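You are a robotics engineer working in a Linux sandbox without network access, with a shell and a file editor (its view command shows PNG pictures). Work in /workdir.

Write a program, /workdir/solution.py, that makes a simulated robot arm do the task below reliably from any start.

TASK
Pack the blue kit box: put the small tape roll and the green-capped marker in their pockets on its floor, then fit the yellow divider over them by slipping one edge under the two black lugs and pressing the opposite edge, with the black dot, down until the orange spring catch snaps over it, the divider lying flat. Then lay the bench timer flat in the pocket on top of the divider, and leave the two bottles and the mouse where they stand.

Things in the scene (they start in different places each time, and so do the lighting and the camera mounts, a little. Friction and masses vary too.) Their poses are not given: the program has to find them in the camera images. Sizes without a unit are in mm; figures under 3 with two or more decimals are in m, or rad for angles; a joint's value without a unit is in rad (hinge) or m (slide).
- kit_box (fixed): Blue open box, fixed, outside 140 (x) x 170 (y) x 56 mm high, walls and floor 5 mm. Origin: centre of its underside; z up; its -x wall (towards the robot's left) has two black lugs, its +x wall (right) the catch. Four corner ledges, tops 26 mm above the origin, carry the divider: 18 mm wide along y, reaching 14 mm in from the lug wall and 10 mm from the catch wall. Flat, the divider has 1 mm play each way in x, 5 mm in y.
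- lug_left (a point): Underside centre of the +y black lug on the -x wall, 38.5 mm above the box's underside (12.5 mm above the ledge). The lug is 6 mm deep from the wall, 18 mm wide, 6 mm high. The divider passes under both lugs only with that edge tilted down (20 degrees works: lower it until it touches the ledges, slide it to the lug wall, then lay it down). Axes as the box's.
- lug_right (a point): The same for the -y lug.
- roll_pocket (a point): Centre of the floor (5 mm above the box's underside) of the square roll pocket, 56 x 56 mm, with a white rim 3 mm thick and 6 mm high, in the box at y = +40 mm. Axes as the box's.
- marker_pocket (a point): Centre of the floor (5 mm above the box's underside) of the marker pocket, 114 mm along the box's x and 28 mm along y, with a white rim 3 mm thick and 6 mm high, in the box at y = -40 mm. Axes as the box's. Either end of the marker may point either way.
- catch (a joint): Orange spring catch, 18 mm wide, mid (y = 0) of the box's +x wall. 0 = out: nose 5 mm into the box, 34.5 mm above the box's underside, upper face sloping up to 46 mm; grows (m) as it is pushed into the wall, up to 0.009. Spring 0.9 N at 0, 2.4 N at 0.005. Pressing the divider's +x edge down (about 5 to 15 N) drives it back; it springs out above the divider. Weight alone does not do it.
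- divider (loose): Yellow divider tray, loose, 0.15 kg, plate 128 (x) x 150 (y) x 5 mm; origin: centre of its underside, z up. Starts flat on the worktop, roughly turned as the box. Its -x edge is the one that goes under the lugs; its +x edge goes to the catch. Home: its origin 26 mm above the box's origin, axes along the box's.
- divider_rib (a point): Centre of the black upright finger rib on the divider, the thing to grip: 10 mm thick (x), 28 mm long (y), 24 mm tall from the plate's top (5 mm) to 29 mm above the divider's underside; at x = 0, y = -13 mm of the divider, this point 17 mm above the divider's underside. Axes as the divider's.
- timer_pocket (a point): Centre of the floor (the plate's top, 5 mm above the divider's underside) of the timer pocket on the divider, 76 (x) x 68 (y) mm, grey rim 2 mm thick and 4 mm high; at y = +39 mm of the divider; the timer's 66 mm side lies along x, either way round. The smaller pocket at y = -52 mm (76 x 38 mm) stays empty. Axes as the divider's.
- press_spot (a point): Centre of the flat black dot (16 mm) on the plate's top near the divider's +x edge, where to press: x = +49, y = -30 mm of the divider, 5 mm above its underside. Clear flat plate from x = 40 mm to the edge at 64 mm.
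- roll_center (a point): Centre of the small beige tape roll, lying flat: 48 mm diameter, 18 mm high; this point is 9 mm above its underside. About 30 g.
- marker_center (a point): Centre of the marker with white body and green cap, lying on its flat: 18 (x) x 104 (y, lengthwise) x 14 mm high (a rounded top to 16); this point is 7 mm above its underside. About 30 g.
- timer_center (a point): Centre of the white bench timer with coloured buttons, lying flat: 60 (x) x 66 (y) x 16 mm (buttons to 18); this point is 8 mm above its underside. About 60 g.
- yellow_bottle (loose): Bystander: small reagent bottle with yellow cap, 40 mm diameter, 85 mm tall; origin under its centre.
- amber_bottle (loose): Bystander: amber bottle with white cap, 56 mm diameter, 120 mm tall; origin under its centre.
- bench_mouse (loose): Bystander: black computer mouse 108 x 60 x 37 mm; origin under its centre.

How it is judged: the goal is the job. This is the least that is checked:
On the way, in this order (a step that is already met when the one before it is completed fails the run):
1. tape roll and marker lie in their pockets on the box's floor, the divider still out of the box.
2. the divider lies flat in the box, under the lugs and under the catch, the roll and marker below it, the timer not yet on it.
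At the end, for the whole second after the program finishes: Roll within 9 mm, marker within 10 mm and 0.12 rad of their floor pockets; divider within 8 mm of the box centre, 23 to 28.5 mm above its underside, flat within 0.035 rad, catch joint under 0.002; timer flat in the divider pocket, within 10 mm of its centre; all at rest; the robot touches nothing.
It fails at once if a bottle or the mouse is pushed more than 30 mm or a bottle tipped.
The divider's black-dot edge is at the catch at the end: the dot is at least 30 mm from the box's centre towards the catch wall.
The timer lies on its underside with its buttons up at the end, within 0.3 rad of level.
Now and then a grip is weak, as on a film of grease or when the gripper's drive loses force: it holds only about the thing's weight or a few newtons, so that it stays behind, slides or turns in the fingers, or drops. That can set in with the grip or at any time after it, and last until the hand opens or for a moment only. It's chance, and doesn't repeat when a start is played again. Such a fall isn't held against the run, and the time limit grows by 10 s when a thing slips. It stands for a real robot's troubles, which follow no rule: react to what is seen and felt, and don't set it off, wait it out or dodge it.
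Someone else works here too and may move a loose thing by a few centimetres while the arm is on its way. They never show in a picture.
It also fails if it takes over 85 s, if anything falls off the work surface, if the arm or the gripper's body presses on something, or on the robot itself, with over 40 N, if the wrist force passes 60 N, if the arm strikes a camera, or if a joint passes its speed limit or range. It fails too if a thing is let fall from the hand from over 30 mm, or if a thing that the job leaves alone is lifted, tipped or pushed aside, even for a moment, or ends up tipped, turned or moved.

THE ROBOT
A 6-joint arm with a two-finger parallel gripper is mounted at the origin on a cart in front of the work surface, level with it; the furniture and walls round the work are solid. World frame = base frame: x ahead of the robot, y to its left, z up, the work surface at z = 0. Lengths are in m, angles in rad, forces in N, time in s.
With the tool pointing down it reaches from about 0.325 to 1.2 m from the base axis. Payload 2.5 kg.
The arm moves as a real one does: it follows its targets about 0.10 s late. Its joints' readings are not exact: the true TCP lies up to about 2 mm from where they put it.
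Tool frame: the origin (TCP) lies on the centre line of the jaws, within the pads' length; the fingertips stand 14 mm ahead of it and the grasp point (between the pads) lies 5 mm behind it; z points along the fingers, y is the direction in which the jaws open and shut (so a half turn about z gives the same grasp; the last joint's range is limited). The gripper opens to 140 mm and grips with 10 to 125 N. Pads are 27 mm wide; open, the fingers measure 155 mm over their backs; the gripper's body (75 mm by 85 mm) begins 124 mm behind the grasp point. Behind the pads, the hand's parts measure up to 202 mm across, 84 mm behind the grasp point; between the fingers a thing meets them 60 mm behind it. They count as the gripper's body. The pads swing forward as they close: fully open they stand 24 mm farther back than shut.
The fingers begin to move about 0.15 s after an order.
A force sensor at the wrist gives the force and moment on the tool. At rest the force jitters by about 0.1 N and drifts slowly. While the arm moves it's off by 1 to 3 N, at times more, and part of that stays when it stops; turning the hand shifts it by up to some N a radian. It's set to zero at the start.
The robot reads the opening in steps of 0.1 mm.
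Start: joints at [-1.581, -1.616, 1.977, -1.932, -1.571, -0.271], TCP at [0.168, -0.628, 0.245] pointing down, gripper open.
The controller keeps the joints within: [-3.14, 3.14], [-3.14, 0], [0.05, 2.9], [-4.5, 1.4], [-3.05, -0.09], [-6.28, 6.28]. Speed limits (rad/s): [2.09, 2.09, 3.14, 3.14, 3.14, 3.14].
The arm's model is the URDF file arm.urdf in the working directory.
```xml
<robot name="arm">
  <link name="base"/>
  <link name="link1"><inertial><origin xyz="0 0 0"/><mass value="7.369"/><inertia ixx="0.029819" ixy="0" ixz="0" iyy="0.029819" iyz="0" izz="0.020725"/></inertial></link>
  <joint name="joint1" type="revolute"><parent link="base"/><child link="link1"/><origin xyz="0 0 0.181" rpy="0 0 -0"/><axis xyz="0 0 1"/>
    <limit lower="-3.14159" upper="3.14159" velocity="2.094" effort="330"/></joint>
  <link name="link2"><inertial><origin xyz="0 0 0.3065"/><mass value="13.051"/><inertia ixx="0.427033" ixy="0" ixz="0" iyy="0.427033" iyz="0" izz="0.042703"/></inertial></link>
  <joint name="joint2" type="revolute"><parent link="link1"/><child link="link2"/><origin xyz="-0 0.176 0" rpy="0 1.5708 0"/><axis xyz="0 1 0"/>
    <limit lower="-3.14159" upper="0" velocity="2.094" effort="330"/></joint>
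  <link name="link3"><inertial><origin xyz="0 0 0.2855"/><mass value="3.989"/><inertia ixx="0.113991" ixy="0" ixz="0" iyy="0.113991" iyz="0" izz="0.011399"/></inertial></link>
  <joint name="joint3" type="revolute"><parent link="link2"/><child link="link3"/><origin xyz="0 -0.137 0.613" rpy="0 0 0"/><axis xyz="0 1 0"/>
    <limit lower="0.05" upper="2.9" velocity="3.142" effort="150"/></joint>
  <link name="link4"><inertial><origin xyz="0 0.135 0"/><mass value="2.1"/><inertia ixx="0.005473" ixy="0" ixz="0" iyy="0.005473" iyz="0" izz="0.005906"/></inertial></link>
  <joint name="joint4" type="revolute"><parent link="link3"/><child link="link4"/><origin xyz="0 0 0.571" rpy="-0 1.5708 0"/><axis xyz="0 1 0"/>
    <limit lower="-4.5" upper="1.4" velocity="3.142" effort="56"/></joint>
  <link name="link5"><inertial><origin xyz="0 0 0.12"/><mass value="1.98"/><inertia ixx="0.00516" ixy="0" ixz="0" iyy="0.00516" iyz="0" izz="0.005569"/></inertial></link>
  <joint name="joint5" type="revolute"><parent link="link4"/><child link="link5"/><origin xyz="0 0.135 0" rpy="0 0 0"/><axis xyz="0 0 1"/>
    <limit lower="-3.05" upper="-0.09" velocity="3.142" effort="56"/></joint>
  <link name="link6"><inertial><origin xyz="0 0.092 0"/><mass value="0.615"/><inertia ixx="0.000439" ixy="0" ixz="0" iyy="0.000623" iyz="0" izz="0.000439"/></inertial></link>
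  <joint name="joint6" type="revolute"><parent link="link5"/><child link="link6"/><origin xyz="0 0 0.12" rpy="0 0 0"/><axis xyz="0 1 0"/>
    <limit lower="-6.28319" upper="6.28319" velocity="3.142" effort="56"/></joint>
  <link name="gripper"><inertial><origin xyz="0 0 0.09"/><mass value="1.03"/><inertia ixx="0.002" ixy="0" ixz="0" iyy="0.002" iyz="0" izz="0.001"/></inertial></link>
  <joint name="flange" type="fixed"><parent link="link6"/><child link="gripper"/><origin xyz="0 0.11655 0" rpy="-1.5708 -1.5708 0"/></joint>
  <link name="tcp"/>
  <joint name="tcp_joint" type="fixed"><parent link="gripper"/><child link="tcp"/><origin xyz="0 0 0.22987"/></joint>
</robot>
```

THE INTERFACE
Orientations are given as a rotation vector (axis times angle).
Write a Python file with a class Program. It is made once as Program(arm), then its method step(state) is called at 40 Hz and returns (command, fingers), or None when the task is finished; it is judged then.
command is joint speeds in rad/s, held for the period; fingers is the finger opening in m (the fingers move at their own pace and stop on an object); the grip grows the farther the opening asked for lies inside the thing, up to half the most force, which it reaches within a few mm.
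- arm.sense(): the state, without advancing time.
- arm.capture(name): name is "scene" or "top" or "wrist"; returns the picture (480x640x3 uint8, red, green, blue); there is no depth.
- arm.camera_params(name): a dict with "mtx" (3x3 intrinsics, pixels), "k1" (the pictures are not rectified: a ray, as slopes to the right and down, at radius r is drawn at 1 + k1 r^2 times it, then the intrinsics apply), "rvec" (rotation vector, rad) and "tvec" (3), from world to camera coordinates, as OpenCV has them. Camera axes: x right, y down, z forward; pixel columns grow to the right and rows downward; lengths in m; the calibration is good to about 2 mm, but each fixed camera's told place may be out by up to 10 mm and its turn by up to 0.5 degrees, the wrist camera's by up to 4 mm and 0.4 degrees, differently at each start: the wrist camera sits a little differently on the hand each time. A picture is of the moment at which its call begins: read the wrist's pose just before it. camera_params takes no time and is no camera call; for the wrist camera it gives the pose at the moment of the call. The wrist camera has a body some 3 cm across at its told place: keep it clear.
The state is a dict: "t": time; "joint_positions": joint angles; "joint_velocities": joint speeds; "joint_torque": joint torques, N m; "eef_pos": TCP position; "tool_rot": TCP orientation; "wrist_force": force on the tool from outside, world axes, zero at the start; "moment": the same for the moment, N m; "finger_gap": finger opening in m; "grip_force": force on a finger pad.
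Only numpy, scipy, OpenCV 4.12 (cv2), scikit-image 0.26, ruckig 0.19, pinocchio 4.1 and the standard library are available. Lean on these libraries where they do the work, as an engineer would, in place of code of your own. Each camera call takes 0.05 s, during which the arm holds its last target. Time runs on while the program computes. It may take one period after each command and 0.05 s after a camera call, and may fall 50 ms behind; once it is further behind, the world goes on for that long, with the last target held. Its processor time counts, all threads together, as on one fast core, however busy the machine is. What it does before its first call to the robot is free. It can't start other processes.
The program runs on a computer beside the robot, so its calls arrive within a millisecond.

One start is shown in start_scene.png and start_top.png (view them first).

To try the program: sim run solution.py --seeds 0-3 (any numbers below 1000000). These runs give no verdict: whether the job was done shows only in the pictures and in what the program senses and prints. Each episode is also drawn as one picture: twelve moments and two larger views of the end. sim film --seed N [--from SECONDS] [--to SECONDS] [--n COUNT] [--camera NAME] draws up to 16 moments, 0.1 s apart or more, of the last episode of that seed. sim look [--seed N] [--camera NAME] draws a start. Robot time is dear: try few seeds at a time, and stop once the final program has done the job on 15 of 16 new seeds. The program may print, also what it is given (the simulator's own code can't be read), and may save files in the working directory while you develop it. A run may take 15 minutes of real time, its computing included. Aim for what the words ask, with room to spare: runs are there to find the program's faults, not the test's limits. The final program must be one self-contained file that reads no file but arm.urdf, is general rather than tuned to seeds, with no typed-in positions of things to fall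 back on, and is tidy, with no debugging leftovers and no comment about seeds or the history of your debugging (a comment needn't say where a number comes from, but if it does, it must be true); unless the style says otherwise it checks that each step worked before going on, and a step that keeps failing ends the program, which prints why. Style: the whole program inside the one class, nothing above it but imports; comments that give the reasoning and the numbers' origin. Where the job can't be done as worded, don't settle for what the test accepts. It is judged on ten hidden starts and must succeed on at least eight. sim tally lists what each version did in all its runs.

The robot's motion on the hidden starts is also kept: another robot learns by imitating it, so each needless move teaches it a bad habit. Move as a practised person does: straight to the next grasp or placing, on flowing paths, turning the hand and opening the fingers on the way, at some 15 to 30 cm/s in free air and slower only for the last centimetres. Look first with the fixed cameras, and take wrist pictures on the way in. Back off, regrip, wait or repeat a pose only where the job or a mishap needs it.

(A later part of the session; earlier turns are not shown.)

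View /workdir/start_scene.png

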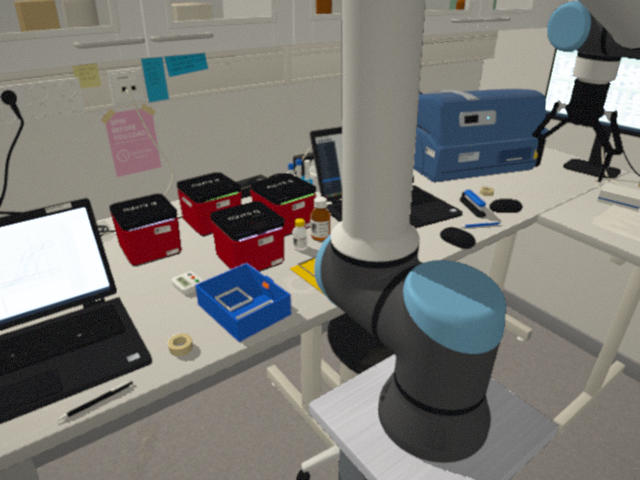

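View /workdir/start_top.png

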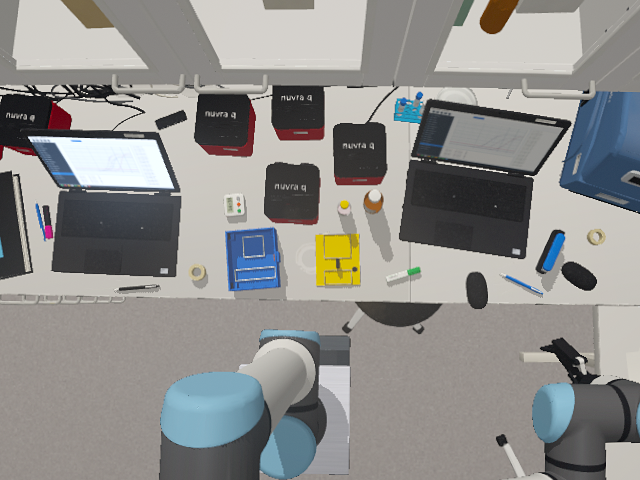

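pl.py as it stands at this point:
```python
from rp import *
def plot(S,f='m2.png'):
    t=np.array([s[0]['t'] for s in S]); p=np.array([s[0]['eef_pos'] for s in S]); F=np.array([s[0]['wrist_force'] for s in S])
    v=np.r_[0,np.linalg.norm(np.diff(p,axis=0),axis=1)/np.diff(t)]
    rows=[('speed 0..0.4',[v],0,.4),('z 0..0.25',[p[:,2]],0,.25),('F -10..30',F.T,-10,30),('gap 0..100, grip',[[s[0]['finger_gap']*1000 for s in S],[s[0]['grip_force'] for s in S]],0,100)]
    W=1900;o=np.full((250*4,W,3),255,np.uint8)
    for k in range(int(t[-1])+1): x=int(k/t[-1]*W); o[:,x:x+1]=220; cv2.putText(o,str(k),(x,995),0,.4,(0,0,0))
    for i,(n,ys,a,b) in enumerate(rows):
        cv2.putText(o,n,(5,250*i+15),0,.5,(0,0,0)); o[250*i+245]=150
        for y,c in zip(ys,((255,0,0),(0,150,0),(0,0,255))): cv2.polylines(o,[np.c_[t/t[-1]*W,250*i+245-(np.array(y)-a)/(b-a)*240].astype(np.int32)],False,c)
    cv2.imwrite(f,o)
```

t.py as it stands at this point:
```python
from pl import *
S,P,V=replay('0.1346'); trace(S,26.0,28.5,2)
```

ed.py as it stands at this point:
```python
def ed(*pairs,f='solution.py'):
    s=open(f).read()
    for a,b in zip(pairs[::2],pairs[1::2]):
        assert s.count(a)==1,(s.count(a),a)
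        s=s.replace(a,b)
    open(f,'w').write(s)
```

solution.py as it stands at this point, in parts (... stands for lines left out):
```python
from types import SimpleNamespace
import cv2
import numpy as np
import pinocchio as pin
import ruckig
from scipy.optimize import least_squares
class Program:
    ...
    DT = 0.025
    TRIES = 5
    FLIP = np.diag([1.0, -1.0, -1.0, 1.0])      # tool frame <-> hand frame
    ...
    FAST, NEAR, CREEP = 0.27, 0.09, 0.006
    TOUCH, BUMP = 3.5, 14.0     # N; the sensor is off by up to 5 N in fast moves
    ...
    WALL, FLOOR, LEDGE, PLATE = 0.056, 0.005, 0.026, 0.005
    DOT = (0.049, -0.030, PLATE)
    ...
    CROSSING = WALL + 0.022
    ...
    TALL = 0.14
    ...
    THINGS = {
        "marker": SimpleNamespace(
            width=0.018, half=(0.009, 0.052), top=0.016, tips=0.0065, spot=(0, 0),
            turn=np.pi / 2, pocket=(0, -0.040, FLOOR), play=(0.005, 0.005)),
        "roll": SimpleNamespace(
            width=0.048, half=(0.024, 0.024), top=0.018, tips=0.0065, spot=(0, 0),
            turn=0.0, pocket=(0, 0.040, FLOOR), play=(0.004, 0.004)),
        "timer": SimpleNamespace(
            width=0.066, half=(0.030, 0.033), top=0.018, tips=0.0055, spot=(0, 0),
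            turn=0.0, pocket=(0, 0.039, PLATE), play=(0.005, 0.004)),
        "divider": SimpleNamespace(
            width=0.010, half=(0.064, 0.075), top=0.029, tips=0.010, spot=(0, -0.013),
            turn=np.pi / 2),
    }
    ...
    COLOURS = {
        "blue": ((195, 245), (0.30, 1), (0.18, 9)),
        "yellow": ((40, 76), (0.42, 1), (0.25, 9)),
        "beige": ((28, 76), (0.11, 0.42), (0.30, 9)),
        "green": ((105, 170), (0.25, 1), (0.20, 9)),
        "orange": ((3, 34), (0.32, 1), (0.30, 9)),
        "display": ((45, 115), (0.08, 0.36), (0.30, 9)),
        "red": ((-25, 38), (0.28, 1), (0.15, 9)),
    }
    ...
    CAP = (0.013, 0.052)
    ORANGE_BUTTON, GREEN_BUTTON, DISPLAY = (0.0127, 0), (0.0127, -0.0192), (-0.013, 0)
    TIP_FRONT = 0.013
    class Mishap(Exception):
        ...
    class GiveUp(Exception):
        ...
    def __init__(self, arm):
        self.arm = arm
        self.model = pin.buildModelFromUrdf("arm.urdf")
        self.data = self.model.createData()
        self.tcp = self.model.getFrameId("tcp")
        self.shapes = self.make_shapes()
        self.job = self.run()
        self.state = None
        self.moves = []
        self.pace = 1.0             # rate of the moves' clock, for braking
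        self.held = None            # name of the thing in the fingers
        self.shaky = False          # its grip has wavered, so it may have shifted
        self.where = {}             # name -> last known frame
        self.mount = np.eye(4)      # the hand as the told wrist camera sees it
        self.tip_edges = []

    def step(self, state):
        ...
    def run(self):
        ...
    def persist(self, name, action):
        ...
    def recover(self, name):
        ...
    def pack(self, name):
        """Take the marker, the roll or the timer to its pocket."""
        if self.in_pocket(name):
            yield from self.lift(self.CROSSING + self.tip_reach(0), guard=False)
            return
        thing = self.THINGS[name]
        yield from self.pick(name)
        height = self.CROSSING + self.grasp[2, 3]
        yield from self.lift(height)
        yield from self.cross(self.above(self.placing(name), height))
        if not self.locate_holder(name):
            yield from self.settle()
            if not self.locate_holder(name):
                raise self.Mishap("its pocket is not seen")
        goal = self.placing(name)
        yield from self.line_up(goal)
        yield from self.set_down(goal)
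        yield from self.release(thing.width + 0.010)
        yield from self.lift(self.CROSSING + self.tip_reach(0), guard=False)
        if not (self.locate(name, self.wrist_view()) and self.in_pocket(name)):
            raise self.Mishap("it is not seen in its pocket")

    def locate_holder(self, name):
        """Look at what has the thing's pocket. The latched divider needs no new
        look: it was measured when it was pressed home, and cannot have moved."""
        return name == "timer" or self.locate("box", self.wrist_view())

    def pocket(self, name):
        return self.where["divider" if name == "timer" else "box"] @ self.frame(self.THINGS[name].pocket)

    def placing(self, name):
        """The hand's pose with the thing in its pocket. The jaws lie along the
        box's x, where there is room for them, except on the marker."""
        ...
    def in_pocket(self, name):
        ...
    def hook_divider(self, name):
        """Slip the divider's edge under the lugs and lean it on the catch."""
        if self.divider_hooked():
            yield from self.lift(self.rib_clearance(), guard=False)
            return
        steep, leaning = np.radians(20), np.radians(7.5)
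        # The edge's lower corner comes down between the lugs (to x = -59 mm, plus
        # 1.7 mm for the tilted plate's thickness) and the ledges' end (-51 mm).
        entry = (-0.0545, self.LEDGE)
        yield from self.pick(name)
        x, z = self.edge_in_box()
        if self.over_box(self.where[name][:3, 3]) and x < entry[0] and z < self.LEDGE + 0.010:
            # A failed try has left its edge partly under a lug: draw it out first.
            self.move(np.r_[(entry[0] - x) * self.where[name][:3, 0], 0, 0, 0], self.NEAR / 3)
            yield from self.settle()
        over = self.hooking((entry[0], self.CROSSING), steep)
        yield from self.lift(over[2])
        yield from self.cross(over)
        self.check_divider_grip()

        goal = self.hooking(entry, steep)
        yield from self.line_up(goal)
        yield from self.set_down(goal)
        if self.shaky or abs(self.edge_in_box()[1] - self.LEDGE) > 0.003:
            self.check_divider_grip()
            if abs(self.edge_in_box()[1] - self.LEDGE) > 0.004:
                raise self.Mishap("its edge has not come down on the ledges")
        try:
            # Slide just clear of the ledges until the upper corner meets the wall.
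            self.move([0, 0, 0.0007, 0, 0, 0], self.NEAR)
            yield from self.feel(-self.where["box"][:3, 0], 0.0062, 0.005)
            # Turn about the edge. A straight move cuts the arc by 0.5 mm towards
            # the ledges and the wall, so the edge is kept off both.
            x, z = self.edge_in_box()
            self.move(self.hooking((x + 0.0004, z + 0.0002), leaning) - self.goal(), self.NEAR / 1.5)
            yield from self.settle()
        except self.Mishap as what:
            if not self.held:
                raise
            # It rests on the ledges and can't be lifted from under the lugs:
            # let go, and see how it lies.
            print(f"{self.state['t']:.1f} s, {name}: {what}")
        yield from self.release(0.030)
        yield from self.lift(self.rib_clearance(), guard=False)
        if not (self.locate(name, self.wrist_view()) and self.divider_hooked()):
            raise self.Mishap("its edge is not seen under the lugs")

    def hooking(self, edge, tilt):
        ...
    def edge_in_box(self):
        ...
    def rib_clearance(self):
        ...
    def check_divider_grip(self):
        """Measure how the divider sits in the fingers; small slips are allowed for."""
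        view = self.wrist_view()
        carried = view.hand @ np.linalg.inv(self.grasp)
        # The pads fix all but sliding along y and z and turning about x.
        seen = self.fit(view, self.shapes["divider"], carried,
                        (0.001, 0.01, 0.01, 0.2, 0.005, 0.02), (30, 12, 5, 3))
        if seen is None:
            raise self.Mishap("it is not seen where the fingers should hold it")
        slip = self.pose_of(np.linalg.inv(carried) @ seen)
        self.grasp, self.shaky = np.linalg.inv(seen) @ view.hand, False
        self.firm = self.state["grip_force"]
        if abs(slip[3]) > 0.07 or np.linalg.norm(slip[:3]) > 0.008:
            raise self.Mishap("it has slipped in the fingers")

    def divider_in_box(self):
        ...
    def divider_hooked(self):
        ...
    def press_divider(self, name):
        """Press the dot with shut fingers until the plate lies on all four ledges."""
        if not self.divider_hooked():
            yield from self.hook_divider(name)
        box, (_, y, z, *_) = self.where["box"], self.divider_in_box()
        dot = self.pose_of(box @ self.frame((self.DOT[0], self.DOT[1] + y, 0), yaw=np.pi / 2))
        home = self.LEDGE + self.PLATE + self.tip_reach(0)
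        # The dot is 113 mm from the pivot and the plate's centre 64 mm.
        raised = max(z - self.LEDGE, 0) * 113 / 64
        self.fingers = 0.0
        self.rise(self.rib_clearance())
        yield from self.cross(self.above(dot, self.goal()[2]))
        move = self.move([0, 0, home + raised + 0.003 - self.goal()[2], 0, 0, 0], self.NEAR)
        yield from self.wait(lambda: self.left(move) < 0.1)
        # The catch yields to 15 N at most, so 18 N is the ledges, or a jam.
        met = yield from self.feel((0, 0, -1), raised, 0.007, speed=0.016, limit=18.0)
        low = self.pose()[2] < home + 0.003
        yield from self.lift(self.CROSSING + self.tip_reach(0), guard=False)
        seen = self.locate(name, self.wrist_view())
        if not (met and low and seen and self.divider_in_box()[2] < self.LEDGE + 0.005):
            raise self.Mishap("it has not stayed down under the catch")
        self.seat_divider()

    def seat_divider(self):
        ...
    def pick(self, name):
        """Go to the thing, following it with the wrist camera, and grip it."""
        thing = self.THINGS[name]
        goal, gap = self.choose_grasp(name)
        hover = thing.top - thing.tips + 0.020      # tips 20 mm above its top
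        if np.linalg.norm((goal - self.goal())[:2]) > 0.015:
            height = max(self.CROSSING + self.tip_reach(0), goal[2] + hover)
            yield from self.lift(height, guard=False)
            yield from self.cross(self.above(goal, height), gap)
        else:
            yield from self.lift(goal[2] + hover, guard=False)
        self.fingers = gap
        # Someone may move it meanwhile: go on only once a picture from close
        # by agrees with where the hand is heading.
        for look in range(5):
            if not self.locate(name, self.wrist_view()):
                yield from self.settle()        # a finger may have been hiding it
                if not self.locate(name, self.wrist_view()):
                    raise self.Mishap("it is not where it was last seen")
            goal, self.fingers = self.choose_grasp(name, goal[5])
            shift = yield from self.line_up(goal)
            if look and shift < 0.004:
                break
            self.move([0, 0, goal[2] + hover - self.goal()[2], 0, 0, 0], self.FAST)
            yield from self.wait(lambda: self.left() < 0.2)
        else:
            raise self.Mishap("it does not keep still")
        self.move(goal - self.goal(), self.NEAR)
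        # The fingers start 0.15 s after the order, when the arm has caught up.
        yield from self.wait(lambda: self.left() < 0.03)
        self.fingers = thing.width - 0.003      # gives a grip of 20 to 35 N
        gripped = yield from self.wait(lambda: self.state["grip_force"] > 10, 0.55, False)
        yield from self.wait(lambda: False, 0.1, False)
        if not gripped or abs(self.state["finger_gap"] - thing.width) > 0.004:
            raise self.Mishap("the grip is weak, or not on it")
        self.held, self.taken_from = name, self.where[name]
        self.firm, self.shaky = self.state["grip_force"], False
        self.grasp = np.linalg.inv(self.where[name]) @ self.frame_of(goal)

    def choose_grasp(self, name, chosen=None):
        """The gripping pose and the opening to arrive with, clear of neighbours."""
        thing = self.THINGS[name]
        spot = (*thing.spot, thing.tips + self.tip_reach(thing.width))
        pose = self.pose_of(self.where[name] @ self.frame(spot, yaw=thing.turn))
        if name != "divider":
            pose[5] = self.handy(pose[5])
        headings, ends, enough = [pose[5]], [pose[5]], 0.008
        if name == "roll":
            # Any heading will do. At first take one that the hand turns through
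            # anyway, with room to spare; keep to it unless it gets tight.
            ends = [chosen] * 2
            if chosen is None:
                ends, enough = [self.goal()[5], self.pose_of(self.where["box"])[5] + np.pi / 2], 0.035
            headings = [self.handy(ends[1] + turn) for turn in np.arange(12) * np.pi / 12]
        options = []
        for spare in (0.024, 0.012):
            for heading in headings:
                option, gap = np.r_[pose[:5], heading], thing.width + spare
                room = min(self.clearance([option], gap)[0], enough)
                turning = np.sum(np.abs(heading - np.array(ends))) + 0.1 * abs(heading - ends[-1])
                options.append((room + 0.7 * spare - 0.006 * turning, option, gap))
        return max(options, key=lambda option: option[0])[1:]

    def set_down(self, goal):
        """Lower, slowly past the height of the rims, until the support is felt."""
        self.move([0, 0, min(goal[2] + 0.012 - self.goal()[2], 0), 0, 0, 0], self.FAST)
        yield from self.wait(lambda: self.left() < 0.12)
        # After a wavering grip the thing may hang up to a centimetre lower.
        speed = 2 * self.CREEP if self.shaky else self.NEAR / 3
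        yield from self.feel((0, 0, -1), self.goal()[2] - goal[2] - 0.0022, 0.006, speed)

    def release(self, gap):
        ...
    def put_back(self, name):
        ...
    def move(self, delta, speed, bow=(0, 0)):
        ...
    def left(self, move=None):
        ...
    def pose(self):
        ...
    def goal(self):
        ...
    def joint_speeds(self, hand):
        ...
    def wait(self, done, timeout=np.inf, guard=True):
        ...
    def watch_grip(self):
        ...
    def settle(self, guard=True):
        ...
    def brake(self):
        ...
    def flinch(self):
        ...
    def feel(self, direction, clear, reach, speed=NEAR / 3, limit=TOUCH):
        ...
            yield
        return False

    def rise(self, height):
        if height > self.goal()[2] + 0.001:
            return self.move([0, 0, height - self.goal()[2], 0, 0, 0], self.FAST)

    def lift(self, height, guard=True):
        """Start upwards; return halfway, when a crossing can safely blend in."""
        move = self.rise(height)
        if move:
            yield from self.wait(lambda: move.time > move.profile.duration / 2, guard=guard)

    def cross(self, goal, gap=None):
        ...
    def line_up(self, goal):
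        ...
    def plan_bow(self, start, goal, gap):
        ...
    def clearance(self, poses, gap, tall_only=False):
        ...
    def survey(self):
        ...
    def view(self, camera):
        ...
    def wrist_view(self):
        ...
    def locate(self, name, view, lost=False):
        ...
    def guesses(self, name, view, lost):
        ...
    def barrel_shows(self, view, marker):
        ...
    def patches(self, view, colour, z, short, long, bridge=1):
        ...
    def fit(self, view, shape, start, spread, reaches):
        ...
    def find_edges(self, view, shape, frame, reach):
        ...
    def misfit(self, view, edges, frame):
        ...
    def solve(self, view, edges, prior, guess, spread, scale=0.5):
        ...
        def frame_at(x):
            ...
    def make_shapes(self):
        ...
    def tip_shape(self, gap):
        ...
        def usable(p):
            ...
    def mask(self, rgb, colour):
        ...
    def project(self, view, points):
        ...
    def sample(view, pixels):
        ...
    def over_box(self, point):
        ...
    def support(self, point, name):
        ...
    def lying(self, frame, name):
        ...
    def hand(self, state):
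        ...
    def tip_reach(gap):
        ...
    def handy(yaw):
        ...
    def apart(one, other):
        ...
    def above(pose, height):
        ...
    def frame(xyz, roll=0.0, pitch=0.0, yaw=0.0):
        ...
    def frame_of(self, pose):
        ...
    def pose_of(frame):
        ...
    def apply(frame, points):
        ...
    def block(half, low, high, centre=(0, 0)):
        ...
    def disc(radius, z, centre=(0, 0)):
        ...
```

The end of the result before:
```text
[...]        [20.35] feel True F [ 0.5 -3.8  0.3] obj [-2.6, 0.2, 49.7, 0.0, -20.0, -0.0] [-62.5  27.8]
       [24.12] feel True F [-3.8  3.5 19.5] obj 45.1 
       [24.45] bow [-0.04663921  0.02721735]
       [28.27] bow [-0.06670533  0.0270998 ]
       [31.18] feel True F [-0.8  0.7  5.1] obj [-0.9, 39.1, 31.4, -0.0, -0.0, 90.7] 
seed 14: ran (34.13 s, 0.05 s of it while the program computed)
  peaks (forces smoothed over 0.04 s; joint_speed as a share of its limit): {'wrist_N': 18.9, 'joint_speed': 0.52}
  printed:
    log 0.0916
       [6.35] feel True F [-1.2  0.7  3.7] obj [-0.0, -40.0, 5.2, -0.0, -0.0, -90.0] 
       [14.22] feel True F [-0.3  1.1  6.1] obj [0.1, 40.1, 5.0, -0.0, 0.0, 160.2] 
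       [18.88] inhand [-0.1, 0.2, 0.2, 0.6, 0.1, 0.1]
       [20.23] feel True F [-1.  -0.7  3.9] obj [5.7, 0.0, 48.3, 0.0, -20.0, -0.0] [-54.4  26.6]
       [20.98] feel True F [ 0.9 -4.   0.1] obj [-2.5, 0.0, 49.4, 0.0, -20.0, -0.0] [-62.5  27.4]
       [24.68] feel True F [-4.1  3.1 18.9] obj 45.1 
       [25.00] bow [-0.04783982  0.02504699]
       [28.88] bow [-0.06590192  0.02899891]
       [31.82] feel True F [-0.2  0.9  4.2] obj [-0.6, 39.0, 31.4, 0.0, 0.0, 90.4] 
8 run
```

```bash
cd /workdir; cat > t.py <<'E'
from pl import *
import sys
o=[]
for k in ('0.0973','0.1142','0.1091','0.0896'):
    S,P,V=replay(k); print(k,mm(P,P.mount))
    if k=='0.0973':
        print([(round(s[0]['t'],2),round(s[0]['grip_force']),round(s[0]['finger_gap']*1000,1)) for s in S[::4] if 3<s[0]['t']<6.1])
    for i,v in enumerate(V):
        P.where=dict(v.where); b0=P.where['box']
        f=P.fit(v,P.shapes['box'],b0,(0.004, 0.004, 0.002, 0, 0, 0.02),(30,12,4,3))
        if f is not None:
            e,vis=P.find_edges(v,P.shapes['box'],f,3)
            print('  %.1f'%v.t,v.held,mm(P,v.hand)[[0,1,2,5]],mm(P,f)[[0,1,2,5]],len(e),vis)
            if v.held in('marker','roll') and k in('0.0973','0.1142'): o.append(overlay(P,v,'box',f))
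cv2.imwrite('m.png',np.vstack([np.hstack(o[:2]),np.hstack(o[2:4])]))
E
python3 t.py
```

View /workdir/m.png

```text
0.0973 [ 0.4 -1.9  1.8 -0.  -0.   0. ]
[(3.1, 0, 42.0), (3.2, 0, 42.0), (3.3, 0, 42.0), (3.4, 0, 19.6), (3.5, 34, 16.2), (3.6, 34, 16.2), (3.7, 34, 16.2), (3.8, 34, 16.2), (3.9, 34, 16.2), (4.0, 34, 16.2), (4.1, 34, 16.2), (4.2, 34, 16.2), (4.3, 34, 16.2), (4.4, 34, 16.2), (4.5, 34, 16.2), (4.6, 34, 16.2), (4.7, 34, 16.2), (4.8, 34, 16.2), (4.95, 34, 16.2), (5.05, 34, 16.2), (5.15, 34, 16.2), (5.25, 34, 16.2), (5.35, 34, 16.2), (5.45, 34, 16.2), (5.55, 34, 16.2), (5.65, 34, 16.2), (5.75, 34, 16.2), (5.85, 34, 16.2), (5.95, 34, 16.2), (6.05, 34, 16.2)]
  2.5 None [ 420.4 -303.6   67.2  -98.1] [ 461.1 -102.2    0.5  -86.7] 20 21
  4.8 marker [ 428.7 -144.7   98.6  -88.8] [459.6 -95.3  -0.8 -86. ] 62 85
  6.5 None [419.6 -98.   50.3 -86. ] [ 460.3 -102.1   -0.3  -86. ] 104 104
  12.2 roll [482.6 -54.2  96.8  -4.7] [ 458.7 -104.4   -2.3  -85.9] 83 90
  14.3 None [ 498.3 -101.5   44.     4.1] [ 459.4 -102.9   -1.2  -86.2] 73 72
  15.3 None [467.5  75.9  92.    5.2] [ 459.7 -103.6   -0.1  -86.1] 38 44
  15.8 None [449.7 109.5  78.3   5.9] [ 459.2 -104.8    0.1  -86.4] 39 39
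  22.2 None [ 445.3 -101.3   66.3    4. ] [ 459.6 -103.4   -1.1  -86.1] 93 92
  24.7 None [ 432.2 -155.7   57.5    4.1] [ 459.5 -102.7   -1.4  -86.1] 107 107
  31.9 None [497.2 -99.4  59.5   4.2] [ 455.  -103.3   -1.4  -86.2] 73 81
0.1142 [-3.3 -2.  -1.5 -0.   0.  -0. ]
  5.5 marker [399.3  73.   98.6 -95.2] [451.3 121.2  -1.7 -96.5] 82 87
  7.7 None [411.3 125.7  45.7 -96.5] [451.5 118.2   0.2 -96.4] 105 104
  8.7 None [576.8 180.2  92.2 -47.7] [451.7 118.4   0.4 -96.5] 67 68
  9.3 None [628.3 196.1  67.3 -36.5] [451.6 133.   -1.3 -96.5] 28 45
  11.4 roll [523.5 135.3  96.9 -13.7] [448.2 115.5  -0.1 -95.8] 56 56
  13.5 None [487.7 111.5  44.1  -5.8] [451.1 117.8   0.6 -96.5] 74 74
  14.6 None [438.2 -62.4  92.   -5. ] [450.3 116.5  -1.4 -96.5] 77 78
  15.0 None [ 436.4 -103.9   78.5   -5.2] [451.1 117.9  -2.  -96.5] 66 66
  17.5 divider [436.   79.2 122.4  -5.6] [451.2 119.2  -1.2 -96.4] 88 106
  21.3 None [435.4 121.9  66.2  -5.7] [451.2 117.5   0.6 -96.4] 98 98
  24.0 None [413.2  69.6  57.5  -5.8] [451.  117.6  -0.5 -96.4] 106 107
  25.0 None [401.9 235.7  92.1 -62. ] [449.  119.2   0.5 -97. ] 93 94
  25.6 None [410.1 278.5  66.7 -76.4] [451.4 117.8  -2.2 -96.4] 68 68
  29.7 None [487.  114.   59.4  -6.3] [451.1 117.7   0.2 -96.5] 88 89
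0.1091 [-1.3  0.7  0.7 -0.  -0.  -0.1]
  5.5 marker [413.6  82.4  98.6 -87.7] [454.2 135.9  -0.8 -86. ] 75 82
  8.1 None [414.  133.2  45.4 -86. ] [454.4 135.   -0.1 -86. ] 102 102
  8.8 None [409.7 232.2  92.1 -86. ] [454.2 135.4  -0.5 -86. ] 100 100
  9.4 None [415.5 288.4  67.2 -86. ] [454.3 134.8  -0.8 -86. ] 72 72
  12.0 roll [482.6 160.7  96.8  -9.3] [453.1 133.5  -0.7 -85.5] 67 66
  14.1 None [492.6 136.6  44.1   4.6] [454.  134.7  -0.1 -86.1] 76 76
  15.3 None [456.3 -87.9  92.   -0.8] [453.7 134.6  -1.1 -86.2] 68 68
  15.7 None [ 448.9 -121.9   78.4   -1.8] [453.9 135.4  -1.5 -86.3] 49 45
  18.3 divider [441.4  93.6 122.5   3.5] [454. 135.  -1. -86.] 89 108
  22.1 None [439.3 136.1  66.2   4.5] [454.  134.4  -0.1 -86. ] 88 88
  24.8 None [427.   82.   57.5   4.6] [453.8 134.6  -0.9 -86.1] 107 107
  25.9 None [598.2 165.8  92.1 -63.1] [453.9 136.7  -0.6 -86.3] 72 73
  26.4 None [632.  188.1  66.8 -78.4] [453.7 135.7  -0.2 -86. ] 46 46
  30.7 None [491.6 137.7  59.3   4.2] [453.9 134.7  -0.3 -86.1] 87 87
0.0896 [-0.1 -2.7  1.5 -0.  -0.  -0.1]
  4.8 marker [ 416.9 -139.9   98.6  -91. ] [ 450.2 -101.5   -0.9  -93.2] 86 93
  6.8 None [410.  -99.1  45.8 -93.2] [ 450.6 -101.    -1.1  -93.2] 102 102
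  12.1 roll [480.3 -64.1  96.8  -3.2] [ 449.7 -101.4   -0.4  -93.6] 74 72
  14.2 None [ 489.3 -103.8   44.1   -3.6] [ 450.5 -101.5   -0.5  -93.3] 75 76
  15.3 None [464.7  95.7  92.   -6.3] [ 450.3 -102.6    0.5  -93.4] 53 53
  15.8 None [449.8 131.6  78.3  -6.8] [ 450.3 -102.7    0.5  -93.3] 56 56
  21.8 None [436.8 -98.7  66.4  -3.8] [ 450.3 -101.7   -0.1  -93.2] 94 95
  24.4 None [ 416.8 -148.7   57.5   -3.6] [ 450.2 -101.5   -0.9  -93.2] 105 105
  31.7 None [ 488.5 -102.8   59.3   -2.9] [ 450.5 -101.5   -0.4  -93.2] 87 88
```

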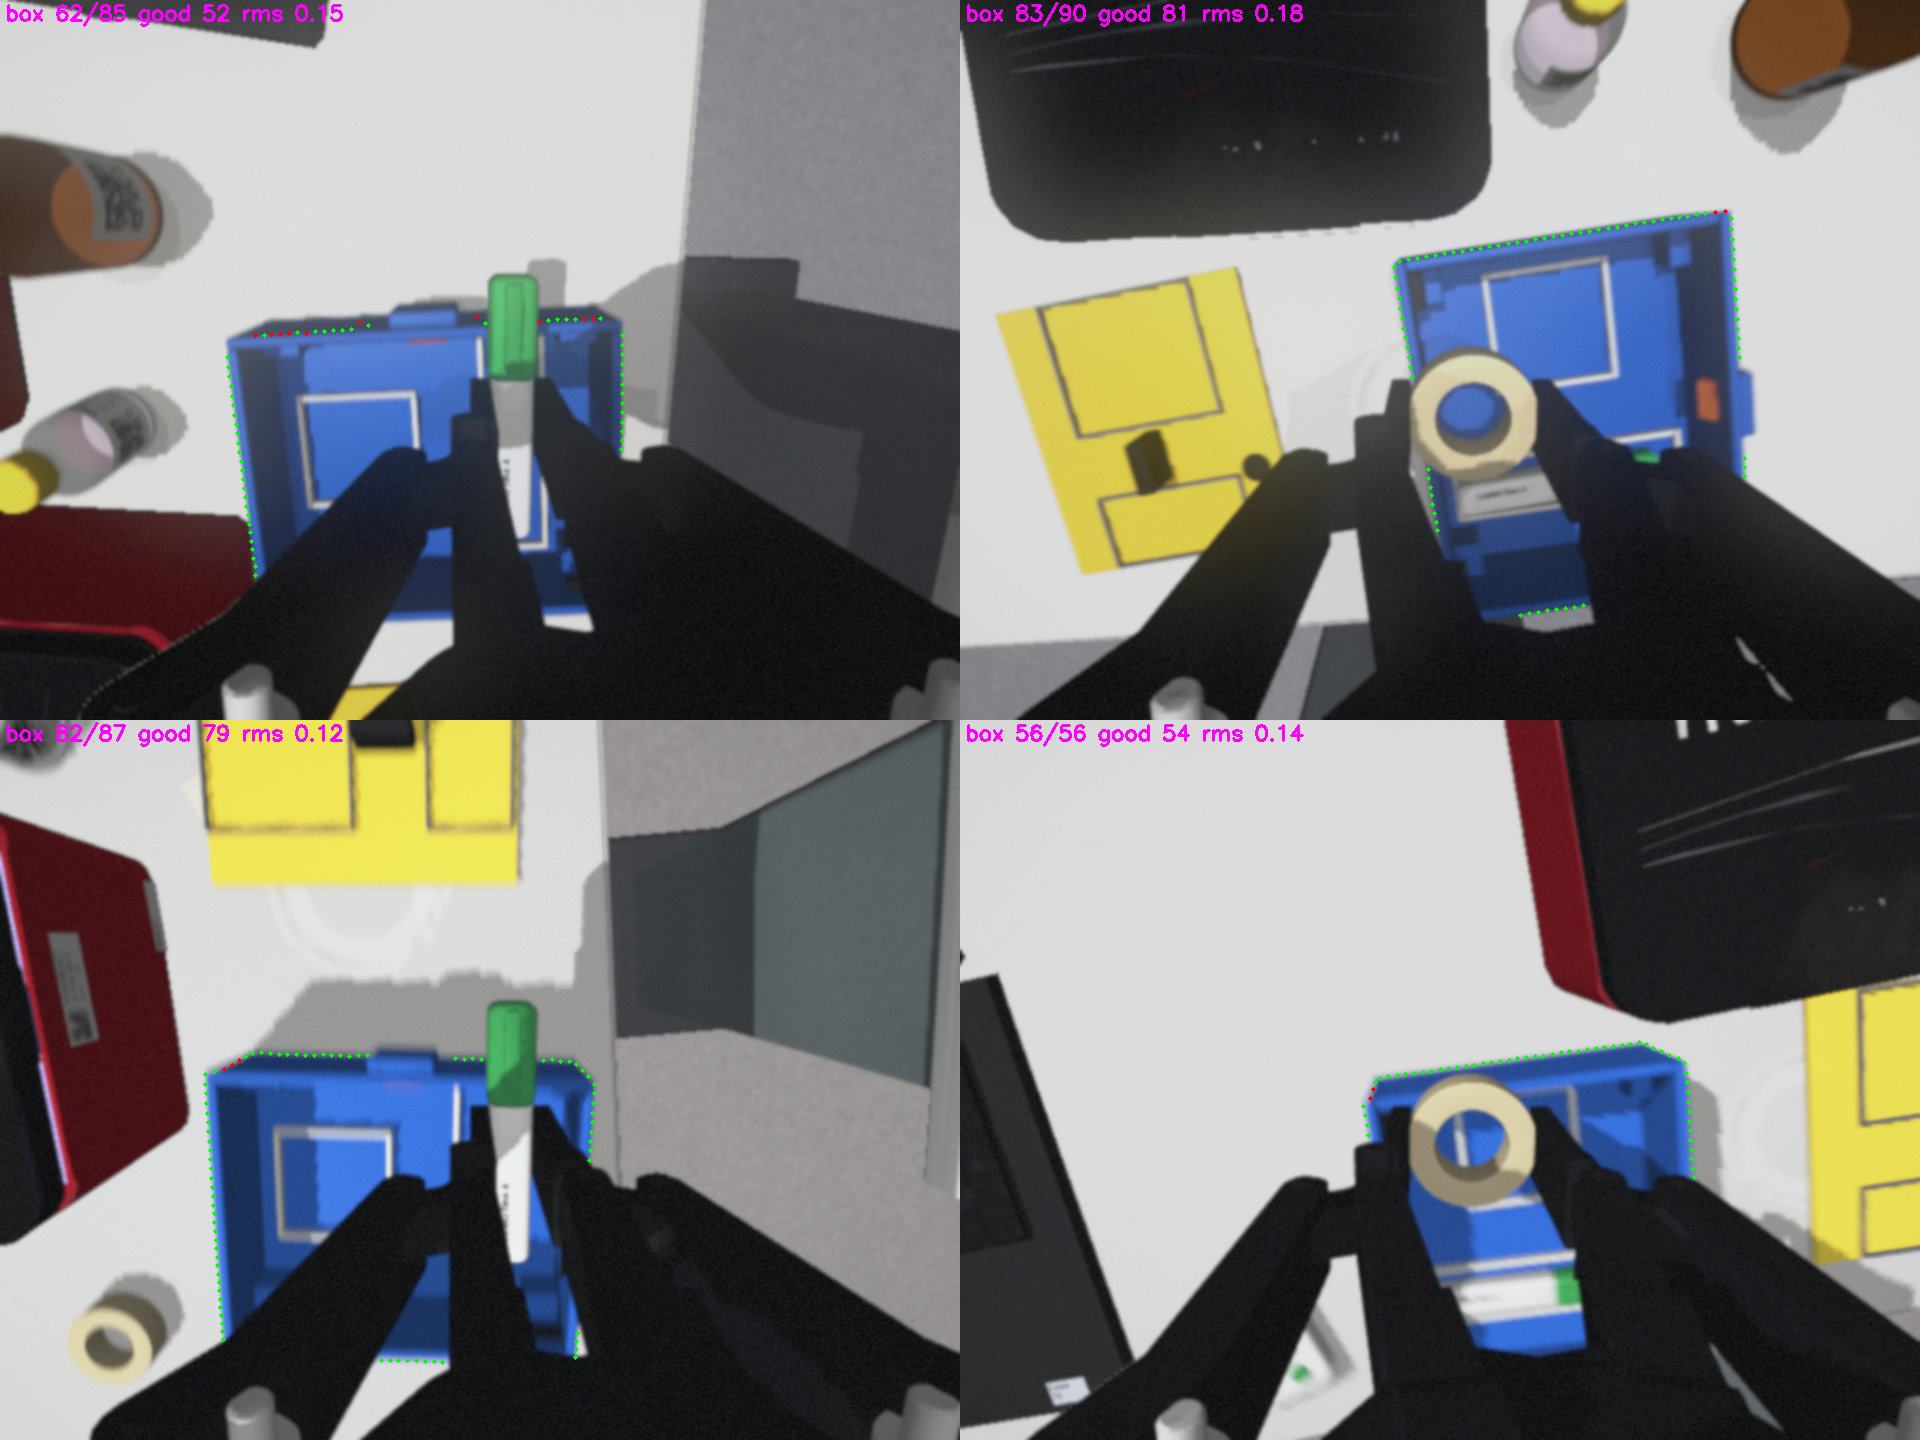

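```bash
cd /workdir; python3 - <<'E'
from ed import ed
s=open('solution.py').read()
def between(a,b): i=s.index(a); return s[i:s.index(b,i)]
ed(between('        if not self.locate_holder(name):','    def pocket'),
'''        if not self.box_measured:
            yield from self.measure_box(name)
        yield from self.set_down(self.placing(name))
        yield from self.release(thing.width + 0.010)
        yield from self.lift(self.CROSSING + self.tip_reach(0), guard=False)
        view = self.wrist_view()
        if name != "timer":     # the clearest view of the box there is
            self.locate("box", view)
        if not (self.locate(name, view) and self.in_pocket(name)):
            raise self.Mishap("it is not seen in its pocket")

    def measure_box(self, name):
        """On the first way in, aim between the walls from a picture at speed, which
        is blurred by a few mm, and then into the pocket from one on the way down."""
        for height in (0.032, None):
            yield from self.look_for("box")
            goal = self.placing(name)
            yield from self.line_up(goal)
            if height:
                self.descend(goal[2] + height, self.FAST)
                yield from self.wait(lambda: self.left() < 0.2)
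        self.box_measured = True

''',
'''        self.where = {} ''','''        self.box_measured = False
        self.where = {} ''',
'''            if not self.locate(name, self.wrist_view()):
                yield from self.settle()        # a finger may have been hiding it
                if not self.locate(name, self.wrist_view()):
                    raise self.Mishap("it is not where it was last seen")
''','''            yield from self.look_for(name)
''',
'''    def choose_grasp(''','''    def look_for(self, name):
        if not self.locate(name, self.wrist_view()):
            yield from self.settle()        # a finger may have been hiding it
            if not self.locate(name, self.wrist_view()):
                raise self.Mishap(f"the {name} is not where it was last seen")

    def choose_grasp(''',
'self.move([0, 0, goal[2] + hover - self.goal()[2], 0, 0, 0], self.FAST)','self.descend(goal[2] + hover, self.FAST)',
'self.move([0, 0, min(goal[2] + 0.012 - self.goal()[2], 0), 0, 0, 0], self.FAST)','self.descend(goal[2] + 0.012, self.FAST)',
'''        move = self.move([0, 0, home + raised + 0.003 - self.goal()[2], 0, 0, 0], self.NEAR)
        yield from self.wait(lambda: self.left(move) < 0.1)
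''','''        self.descend(home + raised + 0.003, self.NEAR)
        yield from self.wait(lambda: self.left() < 0.1)
''',
'''    def lift(self''','''    def descend(self, height, speed):
        if height < self.goal()[2]:
            self.move([0, 0, height - self.goal()[2], 0, 0, 0], speed)

    def lift(self''',
'0.0062, 0.005)','0.0062, 0.006)',
'''        self.grasp, self.shaky = np.linalg.inv(seen) @ view.hand, False
        self.firm = self.state["grip_force"]
        if abs(slip[3]) > 0.07 or np.linalg.norm(slip[:3]) > 0.008:
''','''        turn, shift = abs(slip[3]), np.linalg.norm(slip[:3])
        self.firm, self.shaky = self.state["grip_force"], False
        if turn > 0.025 or shift > 0.0016:      # less is the picture's own error
            self.grasp = np.linalg.inv(seen) @ view.hand
        if turn > 0.07 or shift > 0.008:
''')
ed('''        g=s.grasp
        try: super().check_divider_grip()
''','''        g=s.grasp
        try: super().check_divider_grip()
''','''        r=super().step(st)
''','''        r=super().step(st)
        F=FAULT.get(s.key)
        if F and r is not None:
            for f in F:
                if s.held==f['n'] and 't0' not in f: f['t0']=st['t']
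                if 't0' in f and 'on' not in f and s.held==f['n'] and st['t']-f['t0']>=f['at']: f['on']=st['t']; s.say('INJECT',f,s.mm(s.hand(st)))
                if 'on' in f and st['t']-f['on']<f['dur']: r=(r[0],s.THINGS[f['n']].width+f['open'])
''','''print('log',k)''','''print('log',k); s.key=k''',f='wrap.txt')
E
cat > mk.sh <<'E'
(cat solution.py; echo "VERB=${1:-1}"; cat ${2:-/dev/null}; [ -z "$2" ] && echo "FAULT={}"; cat wrap.txt) > dev.py
E
cat > f1.txt <<'E'
def D(n,at,dur=.1,o=.003): return dict(n=n,at=at,dur=dur,open=o)
FAULT={'0.0973':[D('marker',0,.6),D('divider',.3,.2)],
'0.1142':[D('marker',1.1,.2),D('timer',1.3,.2)],
'0.1091':[D('roll',1.2,.2),D('divider',1.5,.2)],
'0.1150':[D('roll',.4,.2),D('divider',.6,.1,-.0001)]}
E
sh mk.sh 1 f1.txt; sim run dev.py --seeds 8-11 | grep -v -e picked -e bow
```

```text
seed 8: stopped at 14.22 s: the force at the wrist passed 60 N (14.22 s)
  peaks (forces smoothed over 0.04 s; joint_speed as a share of its limit): {'wrist_N': 67.51, 'joint_speed': 0.61}; upsets: ['roll was moved 16 mm at 5.6 s']
  printed:
    log 0.1091
       [1.82] locate marker True [400.3, -313.1, 0.0, 0.0, -0.0, 169.5] inbox 
       [2.30] locate marker True [400.5, -314.1, 0.0, 0.0, -0.0, 168.7] inbox 
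       [5.47] locate box True [454.2, 135.9, 0.0, 0.0, 0.0, -86.0] inbox 
       [6.00] locate box True [454.2, 134.9, 0.0, 0.0, 0.0, -86.0] inbox 
       [7.25] feel True F [-1.2 -0.1  4.1] obj [-0.0, -40.0, 5.2, -0.0, -0.0, -90.0] 
       [7.80] locate box True [454.4, 134.9, 0.0, 0.0, 0.0, -86.0] inbox 
       [7.80] locate marker True [414.3, 131.9, 5.0, 0.0, 0.0, -176.5] inbox [0.2, -40.2, 5.0, 0.0, 0.0, -90.5]
       [8.55] locate roll True [415.5, 288.6, 0.0, 0.0, 0.0, -0.2] inbox 
       [9.15] locate roll True [415.6, 288.1, 0.0, 0.0, -0.0, 0.1] inbox 
       [11.38] INJECT {'n': 'roll', 'at': 1.2, 'dur': 0.2, 'open': 0.003, 't0': 10.15, 'on': 11.375} [455.4, 212.3, 96.8, -0.0, 0.0, -40.6]
    11.8 s, roll: it has slipped out of the fingers
       [12.43] locate roll True [485.7, 173.5, 5.0, 0.0, 0.0, -1.0] inbox [-36.3, 33.8, 5.0, 0.0, -0.0, 85.0]
       [12.93] locate roll True [485.3, 173.9, 5.0, 0.0, 0.0, -0.5] inbox [-36.8, 33.5, 5.0, 0.0, -0.0, 85.5]
       [13.38] locate roll True [484.7, 173.8, 5.0, 0.0, -0.0, 0.0] inbox [-36.7, 32.9, 5.0, 0.0, -0.0, 86.1]
seed 9: ran (40.93 s)
  peaks (forces smoothed over 0.04 s; joint_speed as a share of its limit): {'wrist_N': 20.14, 'joint_speed': 0.57}; upsets: ['roll was moved 22 mm at 12.3 s']
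  printed:
    log 0.0973
       [1.93] locate marker True [420.2, -303.5, 0.0, 0.0, -0.0, 171.8] inbox 
       [2.55] locate marker True [419.4, -304.8, 0.0, 0.0, -0.0, 171.9] inbox 
       [3.52] INJECT {'n': 'marker', 'at': 0, 'dur': 0.6, 'open': 0.003, 't0': 3.525, 'on': 3.525} [419.6, -305.0, 20.7, 0.0, -0.0, -98.1]
    4.3 s, marker: it has slipped out of the fingers
       [4.95] locate marker True [418.9, -305.2, 0.0, 0.0, -0.0, 171.9] inbox 
       [5.50] locate marker True [418.9, -305.8, 0.0, 0.0, -0.0, 171.7] inbox 
       [5.97] locate marker True [418.7, -304.8, 0.0, 0.0, -0.0, 172.5] inbox 
       [8.28] locate box True [459.7, -96.5, 0.0, 0.0, 0.0, -86.0] inbox 
       [8.82] locate box True [460.2, -102.2, 0.0, 0.0, 0.0, -86.1] inbox 
       [10.60] feel True F [-0.6  0.5  6. ] obj [0.0, -40.0, 4.8, 0.0, 0.0, -90.0] 
       [11.15] locate box True [460.3, -102.1, 0.0, 0.0, 0.0, -86.0] inbox 
       [11.15] locate marker True [420.0, -105.2, 5.0, 0.0, 0.0, -175.7] inbox [0.3, -40.5, 5.0, 0.0, 0.0, -89.7]
       [12.95] locate roll True [617.8, 169.8, 0.0, 0.0, -0.0, 3.6] inbox 
       [13.65] locate roll True [616.5, 169.4, 0.0, 0.0, -0.0, 10.5] inbox 
       [18.02] feel True F [-2.9  1.8  9.1] obj [0.0, 40.0, 5.1, -0.0, 0.0, 171.5] 
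       [18.60] locate box True [459.7, -102.7, 0.0, 0.0, 0.0, -86.1] inbox 
       [18.60] locate roll True [500.0, -99.5, 5.0, 0.0, 0.0, -5.1] inbox [-0.5, 40.4, 5.0, 0.0, -0.0, 81.1]
       [19.62] locate divider True [461.7, 110.9, 0.0, 0.0, 0.0, -84.1] inbox 
       [20.10] locate divider True [461.7, 109.8, 0.0, 0.0, 0.0, -84.2] inbox 
       [21.48] INJECT {'n': 'divider', 'at': 0.3, 'dur': 0.2, 'open': 0.003, 't0': 21.175, 'on': 21.475} [448.3, 108.5, 33.5, 0.0, 0.1, 5.8]
    21.9 s, divider: it has slipped out of the fingers
       [22.52] locate divider True [462.0, 109.7, 0.8, 0.9, -0.7, -84.5] inbox 
       [23.00] locate divider True [462.0, 110.6, 0.8, 0.9, -0.7, -84.4] inbox 
       [23.40] locate divider True [461.9, 110.0, 0.8, 0.9, -0.7, -84.4] inbox 
       [25.85] inhand [0.0, 0.0, 0.0, 0.0, 0.0, 0.0]
       [27.15] feel True F [-1.  -0.5  3.9] obj [5.7, 0.1, 48.7, 0.0, -20.0, -0.0] [-54.4  27. ]
       [27.98] feel True F [ 0.3 -3.7  0.1] obj [-3.0, 0.2, 49.8, 0.0, -20.0, -0.0] [-62.9  27.8]
       [29.38] locate divider True [459.4, -102.2, 31.9, 0.6, -4.8, -86.0] inbox [-0.5, -0.3, 31.9, 0.6, -4.8, 0.2]
       [31.65] feel True F [-3.6  3.9 19.7] obj 45.1 
       [31.98] locate divider True [459.8, -102.1, 26.7, 0.7, -0.5, -85.8] inbox [-0.6, 0.1, 26.7, 0.7, -0.5, 0.4]
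       [33.83] locate timer True [405.3, 279.6, 0.0, 0.0, 0.0, -96.2] inbox 
       [34.38] locate timer True [405.2, 278.7, 0.0, 0.0, 0.0, -95.8] inbox 
       [38.67] feel True F [-0.4  0.8  4.1] obj [-0.8, 39.1, 31.5, -0.0, -0.0, 90.4] 
       [39.17] locate timer True [498.1, -99.4, 31.0, 0.0, -0.0, 4.0] inbox [-0.8, 38.5, 31.0, 0.0, -0.0, 90.2]
seed 10: ran (35.28 s)
  peaks (forces smoothed over 0.04 s; joint_speed as a share of its limit): {'wrist_N': 19.95, 'joint_speed': 0.67}
  printed:
    log 0.1150
       [1.88] locate marker True [417.4, -312.5, 0.0, 0.0, -0.0, 164.5] inbox 
       [2.35] locate marker True [417.6, -313.2, 0.0, 0.0, -0.0, 163.9] inbox 
       [5.47] locate box True [463.8, 107.5, 0.0, 0.0, 0.0, -94.6] inbox 
       [5.95] locate box True [464.0, 107.8, 0.0, 0.0, 0.0, -94.6] inbox 
       [7.20] feel True F [-0.9  0.2  3.7] obj [-0.0, -40.0, 5.2, -0.0, -0.0, -90.0] 
       [7.75] locate box True [464.0, 108.0, 0.0, 0.0, 0.0, -94.6] inbox 
       [7.75] locate marker True [424.5, 110.6, 5.0, 0.0, -0.0, 174.8] inbox [0.5, -39.6, 5.0, 0.0, 0.0, -90.6]
       [8.80] locate roll True [638.2, 175.8, 0.0, 0.0, -0.0, 1.2] inbox 
       [9.28] locate roll True [637.7, 175.7, 0.0, 0.0, -0.0, 2.0] inbox 
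       [10.68] INJECT {'n': 'roll', 'at': 0.4, 'dur': 0.2, 'open': 0.003, 't0': 10.275, 'on': 10.675} [637.4, 175.6, 43.1, -0.1, 0.0, -64.6]
    11.1 s, roll: it has slipped out of the fingers
       [11.72] locate roll True [627.6, 176.6, 0.0, 0.0, 0.0, -4.3] inbox 
       [12.30] locate roll True [627.6, 176.3, 0.0, 0.0, -0.0, 1.0] inbox 
       [12.78] locate roll True [627.3, 176.4, 0.0, 0.0, -0.0, 0.4] inbox 
       [16.38] feel True F [-4.   0.6  9.5] obj [0.0, 40.0, 5.1, -0.0, -0.0, 140.0] 
       [16.95] locate box True [463.6, 107.5, 0.0, 0.0, 0.0, -94.7] inbox 
       [16.95] locate roll True [504.0, 104.8, 5.0, 0.0, -0.0, 0.1] inbox [-0.6, 40.5, 5.0, 0.0, -0.0, 94.8]
       [18.07] locate divider True [456.6, -129.9, 0.0, 0.0, 0.0, -85.1] inbox 
       [18.48] locate divider True [456.5, -129.7, 0.0, 0.0, 0.0, -85.1] inbox 
       [20.18] INJECT {'n': 'divider', 'at': 0.6, 'dur': 0.1, 'open': -0.0001, 't0': 19.55, 'on': 20.175} [443.9, -129.0, 97.0, -0.2, -0.0, 4.8]
       [21.05] inhand [0.0, 0.0, 0.0, 0.0, -0.0, 0.0]
       [22.45] feel True F [-0.6 -0.3  3.6] obj [5.6, 0.0, 48.0, 0.0, -20.0, -0.0] [-54.5  26.3]
       [23.30] feel True F [-0.5 -4.6  1.4] obj [-3.2, -0.1, 48.9, -0.0, -20.0, -0.0] [-63.2  27. ]
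       [24.68] locate divider True [463.8, 108.4, 33.0, 0.5, -4.1, -94.5] inbox [-0.9, 0.1, 33.0, 0.5, -4.1, 0.2]
       [27.05] feel True F [-5.3 -0.2 19.8] obj 45.1 
       [27.38] locate divider True [464.2, 108.1, 28.0, 0.6, -1.2, -94.5] inbox [-0.7, 0.5, 28.0, 0.6, -1.2, 0.2]
       [28.65] locate timer True [418.5, 285.8, 0.0, 0.0, 0.0, -97.5] inbox 
       [29.12] locate timer True [418.5, 285.8, 0.0, 0.0, 0.0, -97.4] inbox 
       [33.02] feel True F [-1.  -0.1  4.5] obj [-0.8, 39.5, 31.5, -0.0, 0.0, 90.2] 
       [33.52] locate timer True [502.4, 105.1, 31.0, 0.0, 0.0, -4.6] inbox [-0.7, 38.9, 31.0, 0.0, -0.0, 90.1]
seed 11: ran (36.88 s)
  peaks (forces smoothed over 0.04 s; joint_speed as a share of its limit): {'wrist_N': 20.38, 'joint_speed': 0.71}
  printed:
    log 0.1142
       [1.70] locate marker True [404.0, -349.2, 0.0, 0.0, 0.0, -172.3] inbox 
       [2.27] locate marker True [402.5, -350.9, 0.0, 0.0, 0.0, -171.6] inbox 
       [4.38] INJECT {'n': 'marker', 'at': 1.1, 'dur': 0.2, 'open': 0.003, 't0': 3.25, 'on': 4.375} [401.8, -243.1, 98.6, -0.0, 0.0, -85.1]
    4.8 s, marker: it has slipped out of the fingers
       [5.40] locate marker True [401.3, -167.0, 0.0, 0.0, 0.0, -162.0] inbox 
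       [6.00] locate marker True [401.8, -169.5, 0.0, 0.0, 0.0, -161.8] inbox 
       [6.47] locate marker True [401.5, -166.9, 0.0, 0.0, 0.0, -162.1] inbox 
       [9.07] locate box True [451.4, 120.8, 0.0, 0.0, 0.0, -96.7] inbox 
       [9.65] locate box True [451.2, 118.1, 0.0, 0.0, 0.0, -96.4] inbox 
       [10.95] feel True F [-1.2  0.4  5. ] obj [-0.0, -39.9, 5.0, 0.0, 0.0, -90.0] 
       [11.50] locate box True [451.5, 118.1, 0.0, 0.0, 0.0, -96.4] inbox 
       [11.50] locate marker True [411.0, 122.3, 5.0, 0.0, -0.0, 173.9] inbox [0.3, -40.7, 5.0, 0.0, 0.0, -89.7]
       [12.53] locate roll True [628.3, 196.2, 0.0, 0.0, 0.0, -16.1] inbox 
       [13.07] locate roll True [626.9, 195.3, 0.0, 0.0, -0.0, 2.9] inbox 
       [16.68] feel True F [-1.3  0.   3.8] obj [0.0, 40.0, 5.2, 0.0, 0.0, 129.2] 
       [17.25] locate box True [451.2, 117.8, 0.0, 0.0, 0.0, -96.5] inbox 
       [17.25] locate roll True [490.7, 113.5, 5.0, 0.0, -0.0, 0.2] inbox [-0.2, 39.7, 5.0, 0.0, -0.0, 96.7]
       [18.32] locate divider True [450.0, -105.1, 0.0, 0.0, 0.0, -95.2] inbox 
       [18.77] locate divider True [450.9, -102.6, 0.0, 0.0, 0.0, -95.1] inbox 
    20.4 s, divider: it has slipped out of the fingers
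       [20.98] locate divider True [443.1, -102.6, 2.9, 0.1, 2.1, -95.1] inbox 
       [20.98] locate divider True [443.1, -102.6, 2.9, 0.1, 2.1, -95.1] inbox 
       [21.60] locate divider True [443.1, -102.1, 3.0, 0.1, 2.1, -94.9] inbox 
       [24.10] inhand [0.7, 0.4, -2.1, 0.3, 0.1, -0.0]
       [25.35] feel True F [-0.3 -0.9  3.6] obj [5.7, 0.3, 48.9, 0.0, -20.0, -0.0] [-54.4  27.2]
       [26.15] feel True F [-0.1 -4.   1.2] obj [-2.9, 0.3, 49.9, 0.0, -20.0, -0.0] [-62.8  28.1]
       [27.55] locate divider True [451.2, 118.2, 29.4, 0.5, 1.4, -96.3] inbox [-0.4, -0.0, 29.4, 0.5, 1.4, 0.1]
       [29.60] feel True F [-5.4 -0.4 20.4] obj 45.1 
       [29.93] locate divider True [451.6, 117.9, 28.2, 0.8, -1.4, -96.3] inbox [-0.2, 0.4, 28.2, 0.8, -1.4, 0.2]
       [30.93] locate timer True [410.1, 278.4, 0.0, 0.0, 0.0, -76.5] inbox 
       [31.45] locate timer True [410.2, 276.4, 0.0, 0.0, 0.0, -76.0] inbox 
       [33.80] INJECT {'n': 'timer', 'at': 1.3, 'dur': 0.2, 'open': 0.003, 't0': 32.475, 'on': 33.8} [472.7, 149.8, 93.5, -0.0, 0.0, -21.8]
    34.2 s, timer: it has slipped out of the fingers
       [34.83] locate timer True [493.9, 112.8, 31.0, 0.0, 0.0, -5.6] inbox [0.1, 43.0, 31.0, 0.0, -0.0, 90.9]
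seed 8 drawn, picture: /workdir/pics/film_35_8.png
seed 9 drawn, picture: /workdir/pics/film_35_9.png
seed 10 drawn, picture: /workdir/pics/film_35_10.png
seed 11 drawn, picture: /workdir/pics/film_35_11.png
4 run
```

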